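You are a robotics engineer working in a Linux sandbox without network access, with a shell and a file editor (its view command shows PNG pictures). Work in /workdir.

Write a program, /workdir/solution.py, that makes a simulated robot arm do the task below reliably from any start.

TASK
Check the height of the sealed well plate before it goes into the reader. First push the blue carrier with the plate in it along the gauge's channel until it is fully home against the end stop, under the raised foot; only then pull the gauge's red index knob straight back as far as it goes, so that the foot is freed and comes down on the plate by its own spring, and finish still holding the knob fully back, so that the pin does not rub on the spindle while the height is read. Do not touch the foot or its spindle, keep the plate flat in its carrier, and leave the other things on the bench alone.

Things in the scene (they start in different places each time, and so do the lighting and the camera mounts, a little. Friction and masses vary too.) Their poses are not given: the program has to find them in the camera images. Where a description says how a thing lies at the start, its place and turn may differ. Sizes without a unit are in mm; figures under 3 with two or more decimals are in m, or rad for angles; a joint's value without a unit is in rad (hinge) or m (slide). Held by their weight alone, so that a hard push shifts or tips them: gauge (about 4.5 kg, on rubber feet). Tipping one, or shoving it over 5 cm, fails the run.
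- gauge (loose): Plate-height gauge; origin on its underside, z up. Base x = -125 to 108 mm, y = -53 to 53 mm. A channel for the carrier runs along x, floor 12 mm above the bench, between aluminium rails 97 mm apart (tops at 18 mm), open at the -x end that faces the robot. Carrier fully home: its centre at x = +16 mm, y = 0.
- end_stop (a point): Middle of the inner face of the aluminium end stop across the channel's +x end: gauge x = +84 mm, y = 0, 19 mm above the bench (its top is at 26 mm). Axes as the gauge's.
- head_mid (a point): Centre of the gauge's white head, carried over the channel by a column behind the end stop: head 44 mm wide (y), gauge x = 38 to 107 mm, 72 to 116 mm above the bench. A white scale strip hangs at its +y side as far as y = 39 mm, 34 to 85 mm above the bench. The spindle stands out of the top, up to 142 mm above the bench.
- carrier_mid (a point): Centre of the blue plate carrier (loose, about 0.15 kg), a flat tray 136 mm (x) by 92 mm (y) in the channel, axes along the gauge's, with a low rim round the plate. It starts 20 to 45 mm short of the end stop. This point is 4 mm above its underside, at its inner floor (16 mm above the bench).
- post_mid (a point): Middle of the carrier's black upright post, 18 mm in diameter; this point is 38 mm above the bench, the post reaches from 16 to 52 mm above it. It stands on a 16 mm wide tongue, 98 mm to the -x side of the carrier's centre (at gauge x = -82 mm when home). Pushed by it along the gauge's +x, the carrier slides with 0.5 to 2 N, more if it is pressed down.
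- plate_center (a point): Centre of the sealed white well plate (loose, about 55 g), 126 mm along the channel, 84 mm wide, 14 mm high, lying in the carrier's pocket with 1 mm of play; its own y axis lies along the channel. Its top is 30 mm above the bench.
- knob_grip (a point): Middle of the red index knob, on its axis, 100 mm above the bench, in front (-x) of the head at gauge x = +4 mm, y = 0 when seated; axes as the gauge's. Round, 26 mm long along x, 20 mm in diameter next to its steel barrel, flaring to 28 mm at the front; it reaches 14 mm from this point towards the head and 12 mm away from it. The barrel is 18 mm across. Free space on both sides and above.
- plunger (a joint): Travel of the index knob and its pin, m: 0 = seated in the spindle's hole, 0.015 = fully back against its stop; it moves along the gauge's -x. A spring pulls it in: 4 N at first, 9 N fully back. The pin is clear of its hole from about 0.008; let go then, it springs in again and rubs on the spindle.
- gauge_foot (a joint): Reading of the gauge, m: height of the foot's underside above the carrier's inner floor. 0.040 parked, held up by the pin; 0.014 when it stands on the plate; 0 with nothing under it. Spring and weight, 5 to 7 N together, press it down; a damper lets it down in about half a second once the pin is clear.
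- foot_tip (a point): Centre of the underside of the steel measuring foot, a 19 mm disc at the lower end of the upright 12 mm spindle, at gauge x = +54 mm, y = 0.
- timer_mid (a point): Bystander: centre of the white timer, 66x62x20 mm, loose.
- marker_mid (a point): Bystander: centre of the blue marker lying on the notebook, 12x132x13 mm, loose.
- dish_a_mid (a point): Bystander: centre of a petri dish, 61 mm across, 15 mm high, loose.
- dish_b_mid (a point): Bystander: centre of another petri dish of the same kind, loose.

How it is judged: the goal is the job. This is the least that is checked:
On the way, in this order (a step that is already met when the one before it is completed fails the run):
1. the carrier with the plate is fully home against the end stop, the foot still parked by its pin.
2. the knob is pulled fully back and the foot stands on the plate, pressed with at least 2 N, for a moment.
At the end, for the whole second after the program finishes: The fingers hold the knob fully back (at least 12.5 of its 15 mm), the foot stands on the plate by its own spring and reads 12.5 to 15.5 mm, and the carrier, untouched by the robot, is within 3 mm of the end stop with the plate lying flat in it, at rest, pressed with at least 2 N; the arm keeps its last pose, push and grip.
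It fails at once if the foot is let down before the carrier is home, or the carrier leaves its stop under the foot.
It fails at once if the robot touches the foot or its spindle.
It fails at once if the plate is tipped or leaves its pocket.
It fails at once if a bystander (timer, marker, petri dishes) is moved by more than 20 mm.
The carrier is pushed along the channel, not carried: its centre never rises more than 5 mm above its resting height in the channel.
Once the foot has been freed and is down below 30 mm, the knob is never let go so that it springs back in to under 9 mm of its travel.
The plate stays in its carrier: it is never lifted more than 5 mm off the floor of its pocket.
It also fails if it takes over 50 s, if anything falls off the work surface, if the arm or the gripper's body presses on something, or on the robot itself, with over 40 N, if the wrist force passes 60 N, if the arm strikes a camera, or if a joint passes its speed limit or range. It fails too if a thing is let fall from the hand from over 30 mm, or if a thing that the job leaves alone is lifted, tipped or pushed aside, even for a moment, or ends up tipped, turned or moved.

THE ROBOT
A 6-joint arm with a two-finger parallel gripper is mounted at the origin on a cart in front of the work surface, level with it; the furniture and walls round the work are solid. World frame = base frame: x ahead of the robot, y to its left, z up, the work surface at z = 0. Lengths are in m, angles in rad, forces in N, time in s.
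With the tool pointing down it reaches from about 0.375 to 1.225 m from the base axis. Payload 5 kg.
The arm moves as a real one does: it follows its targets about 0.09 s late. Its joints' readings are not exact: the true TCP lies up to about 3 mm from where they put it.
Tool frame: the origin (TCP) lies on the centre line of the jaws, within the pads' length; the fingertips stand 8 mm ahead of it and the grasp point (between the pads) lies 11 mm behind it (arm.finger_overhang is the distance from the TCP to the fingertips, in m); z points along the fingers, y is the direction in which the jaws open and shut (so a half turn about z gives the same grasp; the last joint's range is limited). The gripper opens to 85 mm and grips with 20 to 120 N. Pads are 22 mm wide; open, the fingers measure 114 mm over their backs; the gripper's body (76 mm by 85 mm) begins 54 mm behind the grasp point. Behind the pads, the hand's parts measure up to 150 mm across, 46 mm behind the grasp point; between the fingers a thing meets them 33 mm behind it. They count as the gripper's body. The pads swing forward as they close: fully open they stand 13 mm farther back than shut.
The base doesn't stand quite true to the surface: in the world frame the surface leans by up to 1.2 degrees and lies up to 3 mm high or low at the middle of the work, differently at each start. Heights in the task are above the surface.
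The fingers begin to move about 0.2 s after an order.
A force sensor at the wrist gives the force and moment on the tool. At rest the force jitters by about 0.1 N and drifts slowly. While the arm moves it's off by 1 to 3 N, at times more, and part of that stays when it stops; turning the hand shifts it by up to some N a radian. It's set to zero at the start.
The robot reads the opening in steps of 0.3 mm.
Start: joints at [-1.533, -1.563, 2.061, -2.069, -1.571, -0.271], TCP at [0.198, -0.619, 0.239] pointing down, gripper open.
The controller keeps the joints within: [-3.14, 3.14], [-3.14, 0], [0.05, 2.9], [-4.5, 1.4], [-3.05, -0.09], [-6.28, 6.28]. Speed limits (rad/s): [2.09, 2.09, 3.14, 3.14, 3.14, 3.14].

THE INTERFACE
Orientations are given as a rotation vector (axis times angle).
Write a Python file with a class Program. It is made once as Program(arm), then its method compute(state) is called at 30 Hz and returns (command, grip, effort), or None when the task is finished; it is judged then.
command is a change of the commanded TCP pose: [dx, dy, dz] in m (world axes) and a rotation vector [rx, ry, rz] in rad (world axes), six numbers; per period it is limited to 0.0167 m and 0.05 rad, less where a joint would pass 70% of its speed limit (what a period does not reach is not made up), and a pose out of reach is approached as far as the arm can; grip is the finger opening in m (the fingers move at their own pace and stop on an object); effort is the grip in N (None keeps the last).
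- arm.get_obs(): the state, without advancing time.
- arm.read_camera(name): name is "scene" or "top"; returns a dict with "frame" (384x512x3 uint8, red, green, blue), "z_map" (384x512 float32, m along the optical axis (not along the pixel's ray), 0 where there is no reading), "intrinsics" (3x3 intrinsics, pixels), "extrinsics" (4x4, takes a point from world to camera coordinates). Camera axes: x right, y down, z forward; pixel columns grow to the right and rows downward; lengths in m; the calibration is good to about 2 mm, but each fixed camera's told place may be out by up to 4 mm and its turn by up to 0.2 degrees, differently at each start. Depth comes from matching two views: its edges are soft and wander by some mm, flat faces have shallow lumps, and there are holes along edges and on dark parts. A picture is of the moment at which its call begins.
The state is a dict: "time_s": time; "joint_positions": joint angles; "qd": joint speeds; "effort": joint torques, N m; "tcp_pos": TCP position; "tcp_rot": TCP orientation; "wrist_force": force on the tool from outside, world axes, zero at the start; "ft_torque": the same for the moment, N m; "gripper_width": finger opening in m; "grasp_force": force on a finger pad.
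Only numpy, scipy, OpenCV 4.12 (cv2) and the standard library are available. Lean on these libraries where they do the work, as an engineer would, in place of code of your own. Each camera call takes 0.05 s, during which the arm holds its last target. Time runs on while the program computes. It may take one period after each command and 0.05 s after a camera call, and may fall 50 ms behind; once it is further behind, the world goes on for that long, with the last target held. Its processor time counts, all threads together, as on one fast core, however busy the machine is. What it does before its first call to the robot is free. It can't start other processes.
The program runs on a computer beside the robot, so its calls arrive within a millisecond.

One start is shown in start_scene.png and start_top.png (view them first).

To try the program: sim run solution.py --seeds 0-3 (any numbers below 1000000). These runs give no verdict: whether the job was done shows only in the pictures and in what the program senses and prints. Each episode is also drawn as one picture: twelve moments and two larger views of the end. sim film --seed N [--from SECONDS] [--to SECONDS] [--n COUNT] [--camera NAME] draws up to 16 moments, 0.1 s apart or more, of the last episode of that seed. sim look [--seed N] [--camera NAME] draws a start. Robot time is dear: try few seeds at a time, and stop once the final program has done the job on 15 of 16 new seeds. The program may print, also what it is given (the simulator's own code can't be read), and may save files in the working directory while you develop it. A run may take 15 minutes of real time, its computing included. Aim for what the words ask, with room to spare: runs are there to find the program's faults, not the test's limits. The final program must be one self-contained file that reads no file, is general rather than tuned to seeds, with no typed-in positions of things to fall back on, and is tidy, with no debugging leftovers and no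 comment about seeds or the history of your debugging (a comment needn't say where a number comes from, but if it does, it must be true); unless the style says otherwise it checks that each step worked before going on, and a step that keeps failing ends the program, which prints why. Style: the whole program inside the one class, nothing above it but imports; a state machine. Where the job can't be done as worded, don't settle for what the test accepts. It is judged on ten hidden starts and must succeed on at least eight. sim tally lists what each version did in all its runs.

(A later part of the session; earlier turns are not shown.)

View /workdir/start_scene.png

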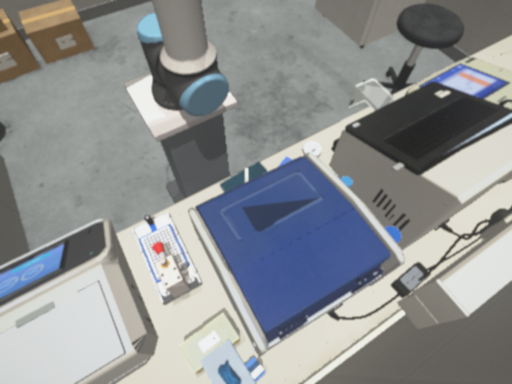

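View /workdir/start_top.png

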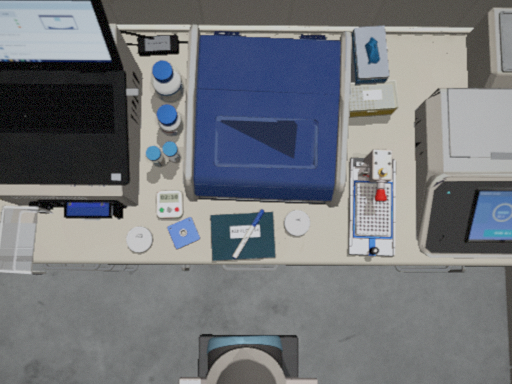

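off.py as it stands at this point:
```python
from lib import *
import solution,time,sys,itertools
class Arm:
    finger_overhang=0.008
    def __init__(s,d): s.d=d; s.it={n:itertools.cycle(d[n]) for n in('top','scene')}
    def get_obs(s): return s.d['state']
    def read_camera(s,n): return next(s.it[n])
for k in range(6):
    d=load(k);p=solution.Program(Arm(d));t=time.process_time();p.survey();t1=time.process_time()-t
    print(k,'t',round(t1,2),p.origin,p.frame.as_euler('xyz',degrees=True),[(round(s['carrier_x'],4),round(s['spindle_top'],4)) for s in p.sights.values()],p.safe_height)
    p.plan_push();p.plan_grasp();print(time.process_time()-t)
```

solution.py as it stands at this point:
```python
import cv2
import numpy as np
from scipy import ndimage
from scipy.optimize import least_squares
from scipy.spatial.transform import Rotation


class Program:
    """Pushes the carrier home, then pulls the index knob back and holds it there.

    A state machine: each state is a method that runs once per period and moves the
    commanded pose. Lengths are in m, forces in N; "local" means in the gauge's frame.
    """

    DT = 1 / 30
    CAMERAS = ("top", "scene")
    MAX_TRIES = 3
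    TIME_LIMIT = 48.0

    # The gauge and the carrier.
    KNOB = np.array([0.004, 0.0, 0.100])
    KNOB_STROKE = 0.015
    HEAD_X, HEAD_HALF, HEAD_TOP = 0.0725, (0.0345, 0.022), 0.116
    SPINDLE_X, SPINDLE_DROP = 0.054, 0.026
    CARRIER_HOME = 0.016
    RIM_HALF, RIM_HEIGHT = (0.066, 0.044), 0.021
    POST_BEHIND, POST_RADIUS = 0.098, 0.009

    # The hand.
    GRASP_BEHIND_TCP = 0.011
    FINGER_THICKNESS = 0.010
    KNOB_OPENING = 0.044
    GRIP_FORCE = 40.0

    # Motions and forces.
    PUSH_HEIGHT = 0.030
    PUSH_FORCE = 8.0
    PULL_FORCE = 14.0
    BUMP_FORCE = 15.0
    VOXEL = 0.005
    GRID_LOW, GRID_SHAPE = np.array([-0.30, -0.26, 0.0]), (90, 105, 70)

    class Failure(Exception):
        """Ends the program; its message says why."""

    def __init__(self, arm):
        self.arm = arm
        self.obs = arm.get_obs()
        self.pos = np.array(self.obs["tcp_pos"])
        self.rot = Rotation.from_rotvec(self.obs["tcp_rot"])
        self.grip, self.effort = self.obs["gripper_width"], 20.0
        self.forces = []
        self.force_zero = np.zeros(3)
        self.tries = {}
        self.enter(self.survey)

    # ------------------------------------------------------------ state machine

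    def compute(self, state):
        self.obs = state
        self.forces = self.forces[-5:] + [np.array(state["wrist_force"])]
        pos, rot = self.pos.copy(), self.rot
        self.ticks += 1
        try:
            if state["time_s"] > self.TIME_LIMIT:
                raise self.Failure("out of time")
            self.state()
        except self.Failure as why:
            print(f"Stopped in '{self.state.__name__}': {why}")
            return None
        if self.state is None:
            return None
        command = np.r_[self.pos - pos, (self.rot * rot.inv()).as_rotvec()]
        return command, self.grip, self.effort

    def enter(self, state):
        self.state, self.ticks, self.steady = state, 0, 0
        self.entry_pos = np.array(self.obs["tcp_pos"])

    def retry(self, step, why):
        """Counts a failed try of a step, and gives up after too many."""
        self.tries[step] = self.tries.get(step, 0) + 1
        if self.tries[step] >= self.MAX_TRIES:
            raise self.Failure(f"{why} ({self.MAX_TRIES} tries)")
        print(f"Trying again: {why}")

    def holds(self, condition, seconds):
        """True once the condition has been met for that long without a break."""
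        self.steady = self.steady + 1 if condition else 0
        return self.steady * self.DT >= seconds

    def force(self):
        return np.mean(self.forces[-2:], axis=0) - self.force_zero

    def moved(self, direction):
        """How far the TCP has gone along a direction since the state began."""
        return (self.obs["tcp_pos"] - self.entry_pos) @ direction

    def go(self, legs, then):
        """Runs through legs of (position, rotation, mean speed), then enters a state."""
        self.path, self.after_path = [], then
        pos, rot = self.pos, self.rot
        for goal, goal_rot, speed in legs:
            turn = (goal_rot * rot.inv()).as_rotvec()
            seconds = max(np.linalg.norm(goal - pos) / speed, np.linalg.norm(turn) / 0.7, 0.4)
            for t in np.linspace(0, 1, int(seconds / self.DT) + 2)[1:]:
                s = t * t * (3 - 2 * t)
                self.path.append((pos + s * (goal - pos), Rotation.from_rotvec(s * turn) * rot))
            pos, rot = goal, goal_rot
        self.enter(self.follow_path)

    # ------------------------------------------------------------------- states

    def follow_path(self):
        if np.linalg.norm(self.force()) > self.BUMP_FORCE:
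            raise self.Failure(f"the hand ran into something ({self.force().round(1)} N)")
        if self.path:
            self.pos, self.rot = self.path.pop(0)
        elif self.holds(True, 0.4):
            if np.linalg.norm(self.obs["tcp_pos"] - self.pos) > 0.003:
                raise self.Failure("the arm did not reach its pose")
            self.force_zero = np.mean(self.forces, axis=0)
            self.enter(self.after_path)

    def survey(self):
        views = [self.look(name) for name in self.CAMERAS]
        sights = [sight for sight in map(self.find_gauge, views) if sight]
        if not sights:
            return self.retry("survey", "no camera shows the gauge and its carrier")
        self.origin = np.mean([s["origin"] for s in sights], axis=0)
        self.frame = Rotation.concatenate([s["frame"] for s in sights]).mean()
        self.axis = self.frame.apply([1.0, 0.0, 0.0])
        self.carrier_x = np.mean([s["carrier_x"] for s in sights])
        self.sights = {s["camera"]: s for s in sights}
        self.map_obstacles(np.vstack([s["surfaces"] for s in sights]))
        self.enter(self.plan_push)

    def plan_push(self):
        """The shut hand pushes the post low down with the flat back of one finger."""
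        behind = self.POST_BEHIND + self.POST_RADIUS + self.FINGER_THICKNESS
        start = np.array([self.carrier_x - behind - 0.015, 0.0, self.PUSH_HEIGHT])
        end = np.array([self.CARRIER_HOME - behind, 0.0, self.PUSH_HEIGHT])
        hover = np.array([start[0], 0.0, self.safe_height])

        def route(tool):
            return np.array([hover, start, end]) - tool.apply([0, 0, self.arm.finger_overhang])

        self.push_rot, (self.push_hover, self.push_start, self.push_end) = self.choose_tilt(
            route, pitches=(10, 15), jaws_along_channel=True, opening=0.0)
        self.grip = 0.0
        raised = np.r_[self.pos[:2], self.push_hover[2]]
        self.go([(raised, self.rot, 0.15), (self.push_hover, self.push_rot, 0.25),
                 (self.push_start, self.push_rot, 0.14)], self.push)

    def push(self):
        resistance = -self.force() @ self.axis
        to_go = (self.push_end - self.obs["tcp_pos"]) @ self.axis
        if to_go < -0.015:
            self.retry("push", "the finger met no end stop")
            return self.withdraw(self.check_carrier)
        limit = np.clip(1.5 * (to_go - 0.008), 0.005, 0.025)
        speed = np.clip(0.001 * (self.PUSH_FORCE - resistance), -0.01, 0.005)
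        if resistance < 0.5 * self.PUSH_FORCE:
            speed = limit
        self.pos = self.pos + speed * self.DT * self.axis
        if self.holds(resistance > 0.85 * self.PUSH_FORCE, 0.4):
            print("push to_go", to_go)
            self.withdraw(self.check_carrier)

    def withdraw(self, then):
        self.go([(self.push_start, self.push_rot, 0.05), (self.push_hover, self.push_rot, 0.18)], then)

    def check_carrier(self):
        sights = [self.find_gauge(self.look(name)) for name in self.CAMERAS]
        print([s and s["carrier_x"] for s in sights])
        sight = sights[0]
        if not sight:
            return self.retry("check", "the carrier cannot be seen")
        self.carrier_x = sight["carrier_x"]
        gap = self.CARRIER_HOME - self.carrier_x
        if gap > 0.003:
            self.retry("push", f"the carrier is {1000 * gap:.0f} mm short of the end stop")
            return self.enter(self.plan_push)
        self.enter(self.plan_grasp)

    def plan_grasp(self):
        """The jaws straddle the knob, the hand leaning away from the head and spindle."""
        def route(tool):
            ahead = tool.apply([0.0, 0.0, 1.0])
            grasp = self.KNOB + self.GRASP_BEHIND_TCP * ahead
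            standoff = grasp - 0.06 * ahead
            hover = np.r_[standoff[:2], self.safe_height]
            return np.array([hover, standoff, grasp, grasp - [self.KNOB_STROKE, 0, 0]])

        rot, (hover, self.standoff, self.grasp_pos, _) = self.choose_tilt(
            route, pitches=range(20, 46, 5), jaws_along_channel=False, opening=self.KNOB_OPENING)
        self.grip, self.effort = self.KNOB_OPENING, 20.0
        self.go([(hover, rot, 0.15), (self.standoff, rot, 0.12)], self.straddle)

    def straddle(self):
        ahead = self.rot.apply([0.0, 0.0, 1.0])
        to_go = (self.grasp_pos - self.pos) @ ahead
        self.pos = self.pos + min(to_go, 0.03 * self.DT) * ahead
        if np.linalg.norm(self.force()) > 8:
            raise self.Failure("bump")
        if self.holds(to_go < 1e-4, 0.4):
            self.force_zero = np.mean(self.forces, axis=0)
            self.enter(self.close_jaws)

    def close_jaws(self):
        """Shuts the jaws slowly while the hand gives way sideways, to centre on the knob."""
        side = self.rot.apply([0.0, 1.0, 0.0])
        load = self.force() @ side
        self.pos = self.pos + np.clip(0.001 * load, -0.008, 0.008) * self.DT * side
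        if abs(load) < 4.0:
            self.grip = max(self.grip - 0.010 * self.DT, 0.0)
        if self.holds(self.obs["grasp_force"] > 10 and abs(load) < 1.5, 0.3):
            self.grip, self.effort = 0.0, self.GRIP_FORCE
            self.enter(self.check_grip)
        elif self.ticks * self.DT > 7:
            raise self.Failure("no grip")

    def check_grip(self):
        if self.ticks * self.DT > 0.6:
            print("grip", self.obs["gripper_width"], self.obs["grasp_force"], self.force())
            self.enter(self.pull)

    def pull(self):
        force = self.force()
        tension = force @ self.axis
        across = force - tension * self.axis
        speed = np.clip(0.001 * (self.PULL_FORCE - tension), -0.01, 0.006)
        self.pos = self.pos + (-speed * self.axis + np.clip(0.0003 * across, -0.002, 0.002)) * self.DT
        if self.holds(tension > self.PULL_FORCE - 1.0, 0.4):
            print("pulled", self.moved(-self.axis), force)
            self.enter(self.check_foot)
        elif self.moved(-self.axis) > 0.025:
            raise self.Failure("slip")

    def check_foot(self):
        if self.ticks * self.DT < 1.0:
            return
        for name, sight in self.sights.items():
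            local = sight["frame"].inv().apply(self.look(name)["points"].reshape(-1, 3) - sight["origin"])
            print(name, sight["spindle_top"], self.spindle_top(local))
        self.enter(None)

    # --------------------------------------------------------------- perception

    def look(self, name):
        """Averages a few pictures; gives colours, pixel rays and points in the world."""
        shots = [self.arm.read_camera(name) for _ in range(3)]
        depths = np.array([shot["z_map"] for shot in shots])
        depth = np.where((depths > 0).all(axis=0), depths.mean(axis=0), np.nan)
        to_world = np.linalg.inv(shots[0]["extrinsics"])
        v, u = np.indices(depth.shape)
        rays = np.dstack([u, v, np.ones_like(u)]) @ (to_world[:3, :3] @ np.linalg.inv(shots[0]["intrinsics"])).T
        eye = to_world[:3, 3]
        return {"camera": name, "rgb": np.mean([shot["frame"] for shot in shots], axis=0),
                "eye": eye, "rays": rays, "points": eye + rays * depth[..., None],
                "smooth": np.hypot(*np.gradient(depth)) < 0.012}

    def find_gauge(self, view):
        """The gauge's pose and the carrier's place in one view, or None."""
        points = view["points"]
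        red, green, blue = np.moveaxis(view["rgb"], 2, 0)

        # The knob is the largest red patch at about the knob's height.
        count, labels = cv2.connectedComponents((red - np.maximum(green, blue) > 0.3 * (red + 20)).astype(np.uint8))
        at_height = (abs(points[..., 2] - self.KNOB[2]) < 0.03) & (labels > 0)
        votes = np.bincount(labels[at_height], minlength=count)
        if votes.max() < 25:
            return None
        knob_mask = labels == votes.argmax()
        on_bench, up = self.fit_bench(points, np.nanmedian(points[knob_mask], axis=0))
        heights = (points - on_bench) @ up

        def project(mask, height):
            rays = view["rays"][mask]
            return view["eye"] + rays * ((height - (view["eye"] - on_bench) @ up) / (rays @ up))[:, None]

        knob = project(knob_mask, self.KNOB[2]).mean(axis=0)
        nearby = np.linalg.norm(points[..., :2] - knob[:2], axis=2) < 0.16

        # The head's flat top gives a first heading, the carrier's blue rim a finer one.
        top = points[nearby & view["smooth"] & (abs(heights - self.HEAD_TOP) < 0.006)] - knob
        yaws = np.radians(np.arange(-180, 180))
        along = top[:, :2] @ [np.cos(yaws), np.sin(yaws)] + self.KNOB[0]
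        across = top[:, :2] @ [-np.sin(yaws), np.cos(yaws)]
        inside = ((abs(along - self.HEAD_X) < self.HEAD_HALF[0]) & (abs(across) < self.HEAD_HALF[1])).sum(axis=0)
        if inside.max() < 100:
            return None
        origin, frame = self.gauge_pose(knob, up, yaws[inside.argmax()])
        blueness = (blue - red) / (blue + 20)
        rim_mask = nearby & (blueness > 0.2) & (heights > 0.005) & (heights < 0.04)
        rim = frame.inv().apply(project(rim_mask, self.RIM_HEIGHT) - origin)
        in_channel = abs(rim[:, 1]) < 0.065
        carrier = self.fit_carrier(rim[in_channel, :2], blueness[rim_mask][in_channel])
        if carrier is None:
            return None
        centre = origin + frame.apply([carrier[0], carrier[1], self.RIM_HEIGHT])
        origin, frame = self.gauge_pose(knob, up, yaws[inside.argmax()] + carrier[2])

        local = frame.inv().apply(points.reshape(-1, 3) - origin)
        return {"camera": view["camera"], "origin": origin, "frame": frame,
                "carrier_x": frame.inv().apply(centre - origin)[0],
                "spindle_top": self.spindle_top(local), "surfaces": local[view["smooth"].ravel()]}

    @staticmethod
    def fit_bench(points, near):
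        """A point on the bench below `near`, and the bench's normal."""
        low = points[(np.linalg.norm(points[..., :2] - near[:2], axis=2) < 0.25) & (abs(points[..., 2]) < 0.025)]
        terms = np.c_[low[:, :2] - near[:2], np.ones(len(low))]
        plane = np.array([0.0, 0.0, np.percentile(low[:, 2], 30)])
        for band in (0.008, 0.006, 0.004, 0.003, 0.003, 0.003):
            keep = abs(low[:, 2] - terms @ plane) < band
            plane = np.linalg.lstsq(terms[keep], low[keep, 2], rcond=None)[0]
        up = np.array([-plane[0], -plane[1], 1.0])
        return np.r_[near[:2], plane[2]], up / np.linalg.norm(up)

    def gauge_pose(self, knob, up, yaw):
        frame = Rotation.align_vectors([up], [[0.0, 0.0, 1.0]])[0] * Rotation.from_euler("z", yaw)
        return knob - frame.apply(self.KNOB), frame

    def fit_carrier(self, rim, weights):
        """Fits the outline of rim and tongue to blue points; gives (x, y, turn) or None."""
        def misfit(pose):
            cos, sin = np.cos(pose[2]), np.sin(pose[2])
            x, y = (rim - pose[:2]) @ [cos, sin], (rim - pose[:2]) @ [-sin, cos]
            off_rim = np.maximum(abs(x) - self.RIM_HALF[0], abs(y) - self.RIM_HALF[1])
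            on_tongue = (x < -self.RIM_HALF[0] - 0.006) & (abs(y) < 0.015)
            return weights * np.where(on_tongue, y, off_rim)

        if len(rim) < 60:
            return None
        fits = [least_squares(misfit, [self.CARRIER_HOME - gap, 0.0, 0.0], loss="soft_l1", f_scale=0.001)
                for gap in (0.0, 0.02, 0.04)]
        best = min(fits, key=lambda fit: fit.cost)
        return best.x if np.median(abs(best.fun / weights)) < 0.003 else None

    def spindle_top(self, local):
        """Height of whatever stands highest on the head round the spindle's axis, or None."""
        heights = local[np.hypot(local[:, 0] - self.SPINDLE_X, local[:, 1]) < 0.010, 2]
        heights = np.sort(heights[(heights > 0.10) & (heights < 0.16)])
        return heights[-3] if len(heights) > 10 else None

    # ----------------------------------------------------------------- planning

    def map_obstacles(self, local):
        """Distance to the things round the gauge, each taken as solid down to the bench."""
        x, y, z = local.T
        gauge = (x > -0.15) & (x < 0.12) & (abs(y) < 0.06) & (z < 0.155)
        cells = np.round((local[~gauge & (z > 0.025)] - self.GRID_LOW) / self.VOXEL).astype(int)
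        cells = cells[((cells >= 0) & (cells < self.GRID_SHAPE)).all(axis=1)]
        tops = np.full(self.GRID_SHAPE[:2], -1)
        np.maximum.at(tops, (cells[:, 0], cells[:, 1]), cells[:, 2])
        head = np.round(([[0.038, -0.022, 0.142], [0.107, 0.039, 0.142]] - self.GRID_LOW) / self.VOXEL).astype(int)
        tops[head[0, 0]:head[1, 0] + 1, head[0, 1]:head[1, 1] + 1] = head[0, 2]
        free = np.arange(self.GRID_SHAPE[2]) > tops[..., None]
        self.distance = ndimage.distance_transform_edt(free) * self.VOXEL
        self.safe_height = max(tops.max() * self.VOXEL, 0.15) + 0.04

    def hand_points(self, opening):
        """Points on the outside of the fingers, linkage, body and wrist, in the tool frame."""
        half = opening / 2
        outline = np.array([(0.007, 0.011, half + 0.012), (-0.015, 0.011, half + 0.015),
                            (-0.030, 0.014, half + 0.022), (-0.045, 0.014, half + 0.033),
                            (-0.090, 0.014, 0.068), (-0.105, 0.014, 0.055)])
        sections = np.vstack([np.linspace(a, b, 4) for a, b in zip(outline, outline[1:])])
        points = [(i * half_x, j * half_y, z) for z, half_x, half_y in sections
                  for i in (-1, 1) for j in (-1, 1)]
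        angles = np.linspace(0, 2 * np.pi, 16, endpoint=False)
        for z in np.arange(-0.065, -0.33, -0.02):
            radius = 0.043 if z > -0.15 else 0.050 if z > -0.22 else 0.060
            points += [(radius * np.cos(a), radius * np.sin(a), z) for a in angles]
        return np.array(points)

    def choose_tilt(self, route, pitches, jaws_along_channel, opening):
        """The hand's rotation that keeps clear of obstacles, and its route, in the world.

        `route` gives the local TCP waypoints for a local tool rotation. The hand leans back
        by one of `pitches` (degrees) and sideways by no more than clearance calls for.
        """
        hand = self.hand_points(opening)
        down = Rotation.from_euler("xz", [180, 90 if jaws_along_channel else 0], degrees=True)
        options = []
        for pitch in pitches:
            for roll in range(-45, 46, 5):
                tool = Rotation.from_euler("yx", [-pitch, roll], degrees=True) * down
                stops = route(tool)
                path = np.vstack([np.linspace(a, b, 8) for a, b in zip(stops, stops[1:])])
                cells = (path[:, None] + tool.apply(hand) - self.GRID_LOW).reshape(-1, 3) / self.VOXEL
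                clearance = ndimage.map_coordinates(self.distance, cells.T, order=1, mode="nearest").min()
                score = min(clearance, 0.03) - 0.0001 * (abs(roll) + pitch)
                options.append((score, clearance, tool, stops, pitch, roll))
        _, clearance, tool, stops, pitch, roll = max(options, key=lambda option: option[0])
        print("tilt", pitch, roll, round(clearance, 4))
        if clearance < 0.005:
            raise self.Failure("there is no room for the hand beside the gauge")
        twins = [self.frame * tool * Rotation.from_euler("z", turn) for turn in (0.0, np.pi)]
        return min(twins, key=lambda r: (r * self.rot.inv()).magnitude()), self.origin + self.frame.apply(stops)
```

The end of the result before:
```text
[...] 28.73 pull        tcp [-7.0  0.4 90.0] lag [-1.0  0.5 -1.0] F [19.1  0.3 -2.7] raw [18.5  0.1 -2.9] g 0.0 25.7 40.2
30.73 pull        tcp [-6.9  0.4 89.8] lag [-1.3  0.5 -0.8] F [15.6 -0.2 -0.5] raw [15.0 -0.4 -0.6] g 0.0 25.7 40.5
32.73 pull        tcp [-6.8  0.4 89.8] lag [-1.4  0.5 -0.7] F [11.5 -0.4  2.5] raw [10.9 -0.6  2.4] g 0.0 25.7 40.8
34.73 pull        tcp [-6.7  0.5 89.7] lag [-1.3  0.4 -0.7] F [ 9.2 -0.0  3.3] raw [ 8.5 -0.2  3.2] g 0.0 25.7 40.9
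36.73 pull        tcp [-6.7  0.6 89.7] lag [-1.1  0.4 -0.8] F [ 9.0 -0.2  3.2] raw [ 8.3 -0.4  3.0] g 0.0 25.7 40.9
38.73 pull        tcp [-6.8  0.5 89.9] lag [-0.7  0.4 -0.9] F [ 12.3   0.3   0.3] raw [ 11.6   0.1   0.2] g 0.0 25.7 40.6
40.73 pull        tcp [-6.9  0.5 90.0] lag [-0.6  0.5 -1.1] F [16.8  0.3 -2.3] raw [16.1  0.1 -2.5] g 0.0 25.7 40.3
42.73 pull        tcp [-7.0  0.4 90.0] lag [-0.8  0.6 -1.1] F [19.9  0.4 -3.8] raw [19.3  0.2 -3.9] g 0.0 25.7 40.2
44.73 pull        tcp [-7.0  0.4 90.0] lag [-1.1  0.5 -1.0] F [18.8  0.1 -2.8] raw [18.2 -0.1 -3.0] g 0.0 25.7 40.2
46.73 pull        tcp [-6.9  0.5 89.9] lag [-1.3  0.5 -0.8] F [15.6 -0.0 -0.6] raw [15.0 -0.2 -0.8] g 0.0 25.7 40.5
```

```bash
cd /workdir; python3 - <<'E'
s=open('solution.py').read()
a=s.index('    def plan_push(self):');b=s.index('    # --------------------------------------------------------------- perception')
s=s[:a]+'''    def plan_push(self):
        """The hand leans back, so that the front edge of its fingertips meets the post low down."""
        behind = self.POST_BEHIND + self.POST_RADIUS
        start = np.array([self.carrier_x - behind - 0.015, 0.0, self.PUSH_HEIGHT])
        end = np.array([self.CARRIER_HOME - behind, 0.0, self.PUSH_HEIGHT])
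        hover = np.array([start[0], 0.0, self.safe_height])

        def route(tool):
            return np.array([hover, start, end]) - tool.apply([self.PAD_HALF_WIDTH, 0, self.arm.finger_overhang])

        self.push_rot, (self.push_hover, self.push_start, self.push_end) = self.choose_tilt(
            route, pitches=(12,), opening=self.PUSH_OPENING)
        self.grip = self.PUSH_OPENING
        raised = np.r_[self.pos[:2], self.push_hover[2]]
        self.go([(raised, self.rot, 0.15), (self.push_hover, self.push_rot, 0.25),
                 (self.push_start, self.push_rot, 0.14)], self.push)

    def push(self):
        """Slides the carrier along, slowly near home, until the end stop pushes back."""
        resistance = -self.force() @ self.axis
        self.short_by_touch = (self.push_end - self.obs["tcp_pos"]) @ self.axis
        if resistance < 0.5 * self.PUSH_FORCE:
            speed = np.clip(2.0 * (self.short_by_touch - 0.008), 0.004, 0.025)
        else:
            speed = self.GIVE * (self.PUSH_FORCE - resistance)
        self.pos = self.pos + speed * self.DT * self.axis
        stopped = self.holds(resistance > self.PUSH_FORCE - 1.0, 0.4)
        if stopped or self.short_by_touch < -0.012:
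            self.go([(self.push_start, self.push_rot, 0.05), (self.push_hover, self.push_rot, 0.18)],
                    self.check_carrier)

    def check_carrier(self):
        """Confirms from above that the carrier is home; goes by touch if the arm hides it."""
        sight = self.find_gauge(self.look("top"))
        print("DBG touch", self.short_by_touch, "vision", sight and sight["carrier_x"])
        if sight:
            self.carrier_x = sight["carrier_x"]
            short = self.CARRIER_HOME - self.carrier_x
            home = abs(short) < 0.004
        else:
            short = self.short_by_touch
            home = abs(short) < 0.007
        if not home:
            self.retry("push", f"the carrier is {1000 * short:.0f} mm from home")
            return self.enter(self.plan_push)
        self.enter(self.plan_grasp)

    def plan_grasp(self):
        """The jaws straddle the knob, the hand leaning away from the head and spindle."""
        def route(tool):
            ahead = tool.apply([0.0, 0.0, 1.0])
            grasp = self.KNOB + self.GRASP_BEHIND_TCP * ahead
            standoff = grasp - 0.05 * ahead
            hover = np.r_[standoff[:2], self.safe_height]
            return np.array([hover, standoff, grasp, grasp - [self.KNOB_STROKE, 0, 0]])

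        self.grip, self.effort = self.knob_opening, 20.0
        rot, (hover, self.standoff, self.grasp_pos, _) = self.choose_tilt(
            route, pitches=range(20, 46, 5), opening=self.knob_opening)
        self.go([(hover, rot, 0.15), (self.standoff, rot, 0.12)], self.straddle)

    def straddle(self):
        """Advances along the fingers, giving way sideways if one of them brushes the knob."""
        _, side, ahead = self.rot.as_matrix().T
        force = self.force()
        to_go = (self.grasp_pos - self.pos) @ ahead
        if np.linalg.norm(force) < 4.0:
            self.pos = self.pos + min(to_go, 0.025 * self.DT) * ahead
        else:
            self.pos = self.pos + 2 * self.GIVE * self.DT * (force @ side * side + force @ ahead * ahead)
        if self.holds(to_go < 1e-4 and np.linalg.norm(force) < 4.0, 0.3):
            self.enter(self.close_jaws)
        elif self.ticks * self.DT > 4.5:
            self.regrasp("the fingers did not get round the knob")

    def close_jaws(self):
        """Shuts the jaws slowly while the hand gives way sideways, to centre on the knob."""
        side = self.rot.apply([0.0, 1.0, 0.0])
        load = self.force() @ side
        self.pos = self.pos + np.clip(5 * self.GIVE * load, -0.008, 0.008) * self.DT * side
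        if abs(load) < 4.0:
            self.grip = max(self.grip - 0.010 * self.DT, 0.0)
        if self.holds(self.obs["grasp_force"] > 12.0, 0.1):
            self.grip, self.effort = 0.0, self.GRIP_FORCE
            self.enter(self.check_grip)
        elif self.obs["gripper_width"] < self.KNOB_WIDTHS[0] or self.ticks * self.DT > 7.0:
            self.regrasp("the jaws did not find the knob")

    def check_grip(self):
        self.relieve_side_load()
        if self.ticks * self.DT < 0.8:
            return
        print("DBG grip", self.obs["gripper_width"], self.obs["grasp_force"], self.force(), self.frame.inv().apply(self.pos - self.grasp_pos))
        if self.knob_is_held():
            self.enter(self.pull)
        else:
            self.regrasp("the grip is not on the knob")

    def regrasp(self, why):
        self.retry("grasp", why)
        self.knob_opening += 0.006
        self.grip = self.knob_opening
        hover = np.r_[self.standoff[:2], self.push_hover[2]]
        self.go([(self.pos, self.rot, 0.1), (self.standoff, self.rot, 0.04), (hover, self.rot, 0.15)],
                self.plan_grasp)

    def pull(self):
        """Draws the knob back, creeping over the last part, until its stop takes the load."""
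        tension = self.force() @ self.axis
        travel = self.moved(-self.axis)
        if travel < self.KNOB_STROKE - 0.003 and tension < self.PULL_FORCE:
            speed = 0.008
        elif travel < self.KNOB_STROKE - 0.0015:
            speed = self.GIVE * (self.PULL_FORCE + 6.0 - tension)
        else:
            speed = self.GIVE * (self.PULL_FORCE - tension)
        self.pos = self.pos - speed * self.DT * self.axis
        self.relieve_side_load()
        if self.holds(travel > self.KNOB_STROKE - 0.0015 and abs(tension - self.PULL_FORCE) < 1.0, 0.5):
            print("DBG pulled", travel, self.force())
            self.enter(self.check_foot)
        elif travel > self.KNOB_STROKE + 0.006 or not self.knob_is_held():
            raise self.Failure("the knob slipped in the fingers, or the gauge moved")
        elif self.ticks * self.DT > 10.0:
            raise self.Failure(f"the knob stuck after {1000 * travel:.0f} mm")

    def check_foot(self):
        """With the foot on the plate, the spindle's top has sunk to the level of the head's."""
        if not self.holds(True, 0.7):
            return
        self.steady = 0
        tops = []
        for sight in self.sights:
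            points = self.look(sight["camera"])["points"].reshape(-1, 3)
            tops.append(self.spindle_top(sight["frame"].inv().apply(points - sight["origin"])))
        print("DBG spindle", tops)
        if min(tops) > self.HEAD_TOP + 0.010:
            return self.retry("foot", "the foot is not seen to have come down")
        if not self.knob_is_held() or self.force() @ self.axis < self.PULL_FORCE - 3.0:
            raise self.Failure("the knob is no longer held against its stop")
        print("Done: the carrier is home, the foot is down and the knob is held fully back.")
        self.enter(None)

    def relieve_side_load(self):
        force = self.force()
        self.pos = self.pos + self.GIVE * self.DT * (force - force @ self.axis * self.axis)

    def knob_is_held(self):
        low, high = self.KNOB_WIDTHS
        return low < self.obs["gripper_width"] < high and self.obs["grasp_force"] > 0.5 * self.GRIP_FORCE

'''+s[b:]
s=s.replace('''        self.sights = {s["camera"]: s for s in sights}
''','''        self.sights = sights
''')
s=s.replace("    FINGER_THICKNESS = 0.010\n    KNOB_OPENING = 0.044\n","    PAD_HALF_WIDTH = 0.011\n    PUSH_OPENING, KNOB_OPENING = 0.006, 0.044\n")
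s=s.replace("    KNOB_STROKE = 0.015\n","    KNOB_STROKE = 0.015\n    KNOB_WIDTHS = (0.017, 0.030)\n")
s=s.replace("    PUSH_HEIGHT = 0.030\n","    PUSH_HEIGHT = 0.032\n").replace("    BUMP_FORCE = 15.0\n","    BUMP_FORCE = 15.0\n    GIVE = 0.0002  # m/s per N of force error; more than this rings against a hard stop\n")
s=s.replace("        self.tries = {}\n","        self.knob_opening = self.KNOB_OPENING\n        self.tries = {}\n")
s=s.replace("jaws_along_channel, opening","opening").replace('Rotation.from_euler("xz", [180, 90 if jaws_along_channel else 0], degrees=True)','Rotation.from_euler("x", np.pi)')
s=s.replace("round the spindle's axis, or None.","round the spindle's axis; inf if hidden.").replace("if len(heights) > 10 else None","if len(heights) > 10 else np.inf")
s=s.replace('''                "spindle_top": self.spindle_top(local), "surfaces"''','''                "surfaces"''')
s=s.replace("SPINDLE_X, SPINDLE_DROP = 0.054, 0.026","SPINDLE_X = 0.054").replace('print("tilt"','print("DBG tilt"')
open('solution.py','w').write(s)
E
sed -i "s/,round(s\['spindle_top'\],4)) for s in p.sights.values()/) for s in p.sights/" off.py; python3 off.py; cat solution.py dev_tail.py > dev.py; sim run dev.py --seeds 1,5
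```

```text
0 t 0.4 [ 0.5623 -0.2533 -0.0071] [  0.9886   0.147  -18.0793] [np.float64(-0.0162), np.float64(-0.015)] 0.29
DBG tilt 12 0 0.0516
DBG tilt 25 20 0.0168
0.605114929
1 t 0.4 [ 0.5654 -0.2577 -0.004 ] [ 0.2898 -1.0309 -5.6095] [np.float64(-0.0277), np.float64(-0.0266)] 0.29
DBG tilt 12 0 0.0526
DBG tilt 30 15 0.0127
0.611862591
2 t 0.36 [ 0.5677 -0.3075 -0.0028] [0.0141 1.0681 3.9366] [np.float64(-0.0226), np.float64(-0.0202)] 0.285
DBG tilt 12 -30 0.0325
DBG tilt 35 -35 0.0099
0.5725945129999999
3 t 0.35 [ 0.5629 -0.2582  0.0016] [  0.8059   0.3954 -19.8099] [np.float64(-0.0104), np.float64(-0.0077)] 0.295
DBG tilt 12 0 0.0476
DBG tilt 30 20 0.0167
0.5528837329999998
4 t 0.29 [ 0.5567 -0.2426 -0.0058] [  1.0466   0.4205 -13.2992] [np.float64(-0.0296), np.float64(-0.0272)] 0.29
DBG tilt 12 0 0.0628
DBG tilt 45 45 0.0123
0.49534892200000025
5 t 0.33 [ 0.5847 -0.2645  0.0031] [ -0.3964   0.5967 -18.5647] [np.float64(-0.016), np.float64(-0.0148)] 0.29
DBG tilt 12 0 0.0343
DBG tilt 35 20 0.015
0.5405307189999995
seed 1: ran (29.25 s, 0.13 s of it while the program computed)
  peaks (forces smoothed over 0.04 s; joint_speed as a share of its limit): {'wrist_N': 13.27, 'joint_speed': 0.37}
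  printed:
      t=0.0 survey
      t=0.5 plan_push
    DBG tilt 12 -30 0.0325
      t=5.3 push
      t=13.6 check_carrier
    DBG touch -0.0011025478687364122 vision 0.014734039197108941
      t=13.8 plan_grasp
    DBG tilt 20 -30 0.0101
      t=16.5 straddle
      t=18.8 close_jaws
      t=21.4 check_grip
    DBG grip 0.025724999999999998 39.15249236240925 [-0.3176816   0.28531374  0.56421534] [ 2.07833640e-15 -4.23642805e-03  2.93039139e-03]
      t=22.2 pull
    DBG pulled 0.015442952833036084 [13.33598103  1.01887844 -0.75103734]
      t=27.0 check_foot
    DBG spindle [np.float64(0.1236147769458219), np.float64(0.1209332198661825)]
    Done: the carrier is home, the foot is down and the knob is held fully back.
      log 5677_3075 end 27.6
seed 5: ran (28.99 s, 0.14 s of it while the program computed)
  peaks (forces smoothed over 0.04 s; joint_speed as a share of its limit): {'wrist_N': 13.77, 'joint_speed': 0.3}
  printed:
      t=0.0 survey
      t=0.5 plan_push
    DBG tilt 12 0 0.0628
      t=5.0 push
      t=13.7 check_carrier
    DBG touch -0.0007855035766530482 vision 0.014135712160516655
      t=13.9 plan_grasp
    DBG tilt 45 45 0.0123
      t=17.1 straddle
      t=19.4 close_jaws
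      t=21.5 check_grip
    DBG grip 0.025724999999999998 38.89099869411439 [-4.82623669  0.49027856  0.56813752] [ 1.15460344e-15 -7.30166758e-04 -1.94237958e-04]
      t=22.3 pull
    DBG pulled 0.015503444652387417 [13.41811997 -2.51465831 -0.63556568]
      t=26.7 check_foot
    DBG spindle [np.float64(0.12129264783466118), np.float64(0.11973574007285648)]
    Done: the carrier is home, the foot is down and the knob is held fully back.
      log 5567_2426 end 27.4
seed 1 drawn, picture: /workdir/pics/film_9_1.png
seed 5 drawn, picture: /workdir/pics/film_9_5.png
2 run
```

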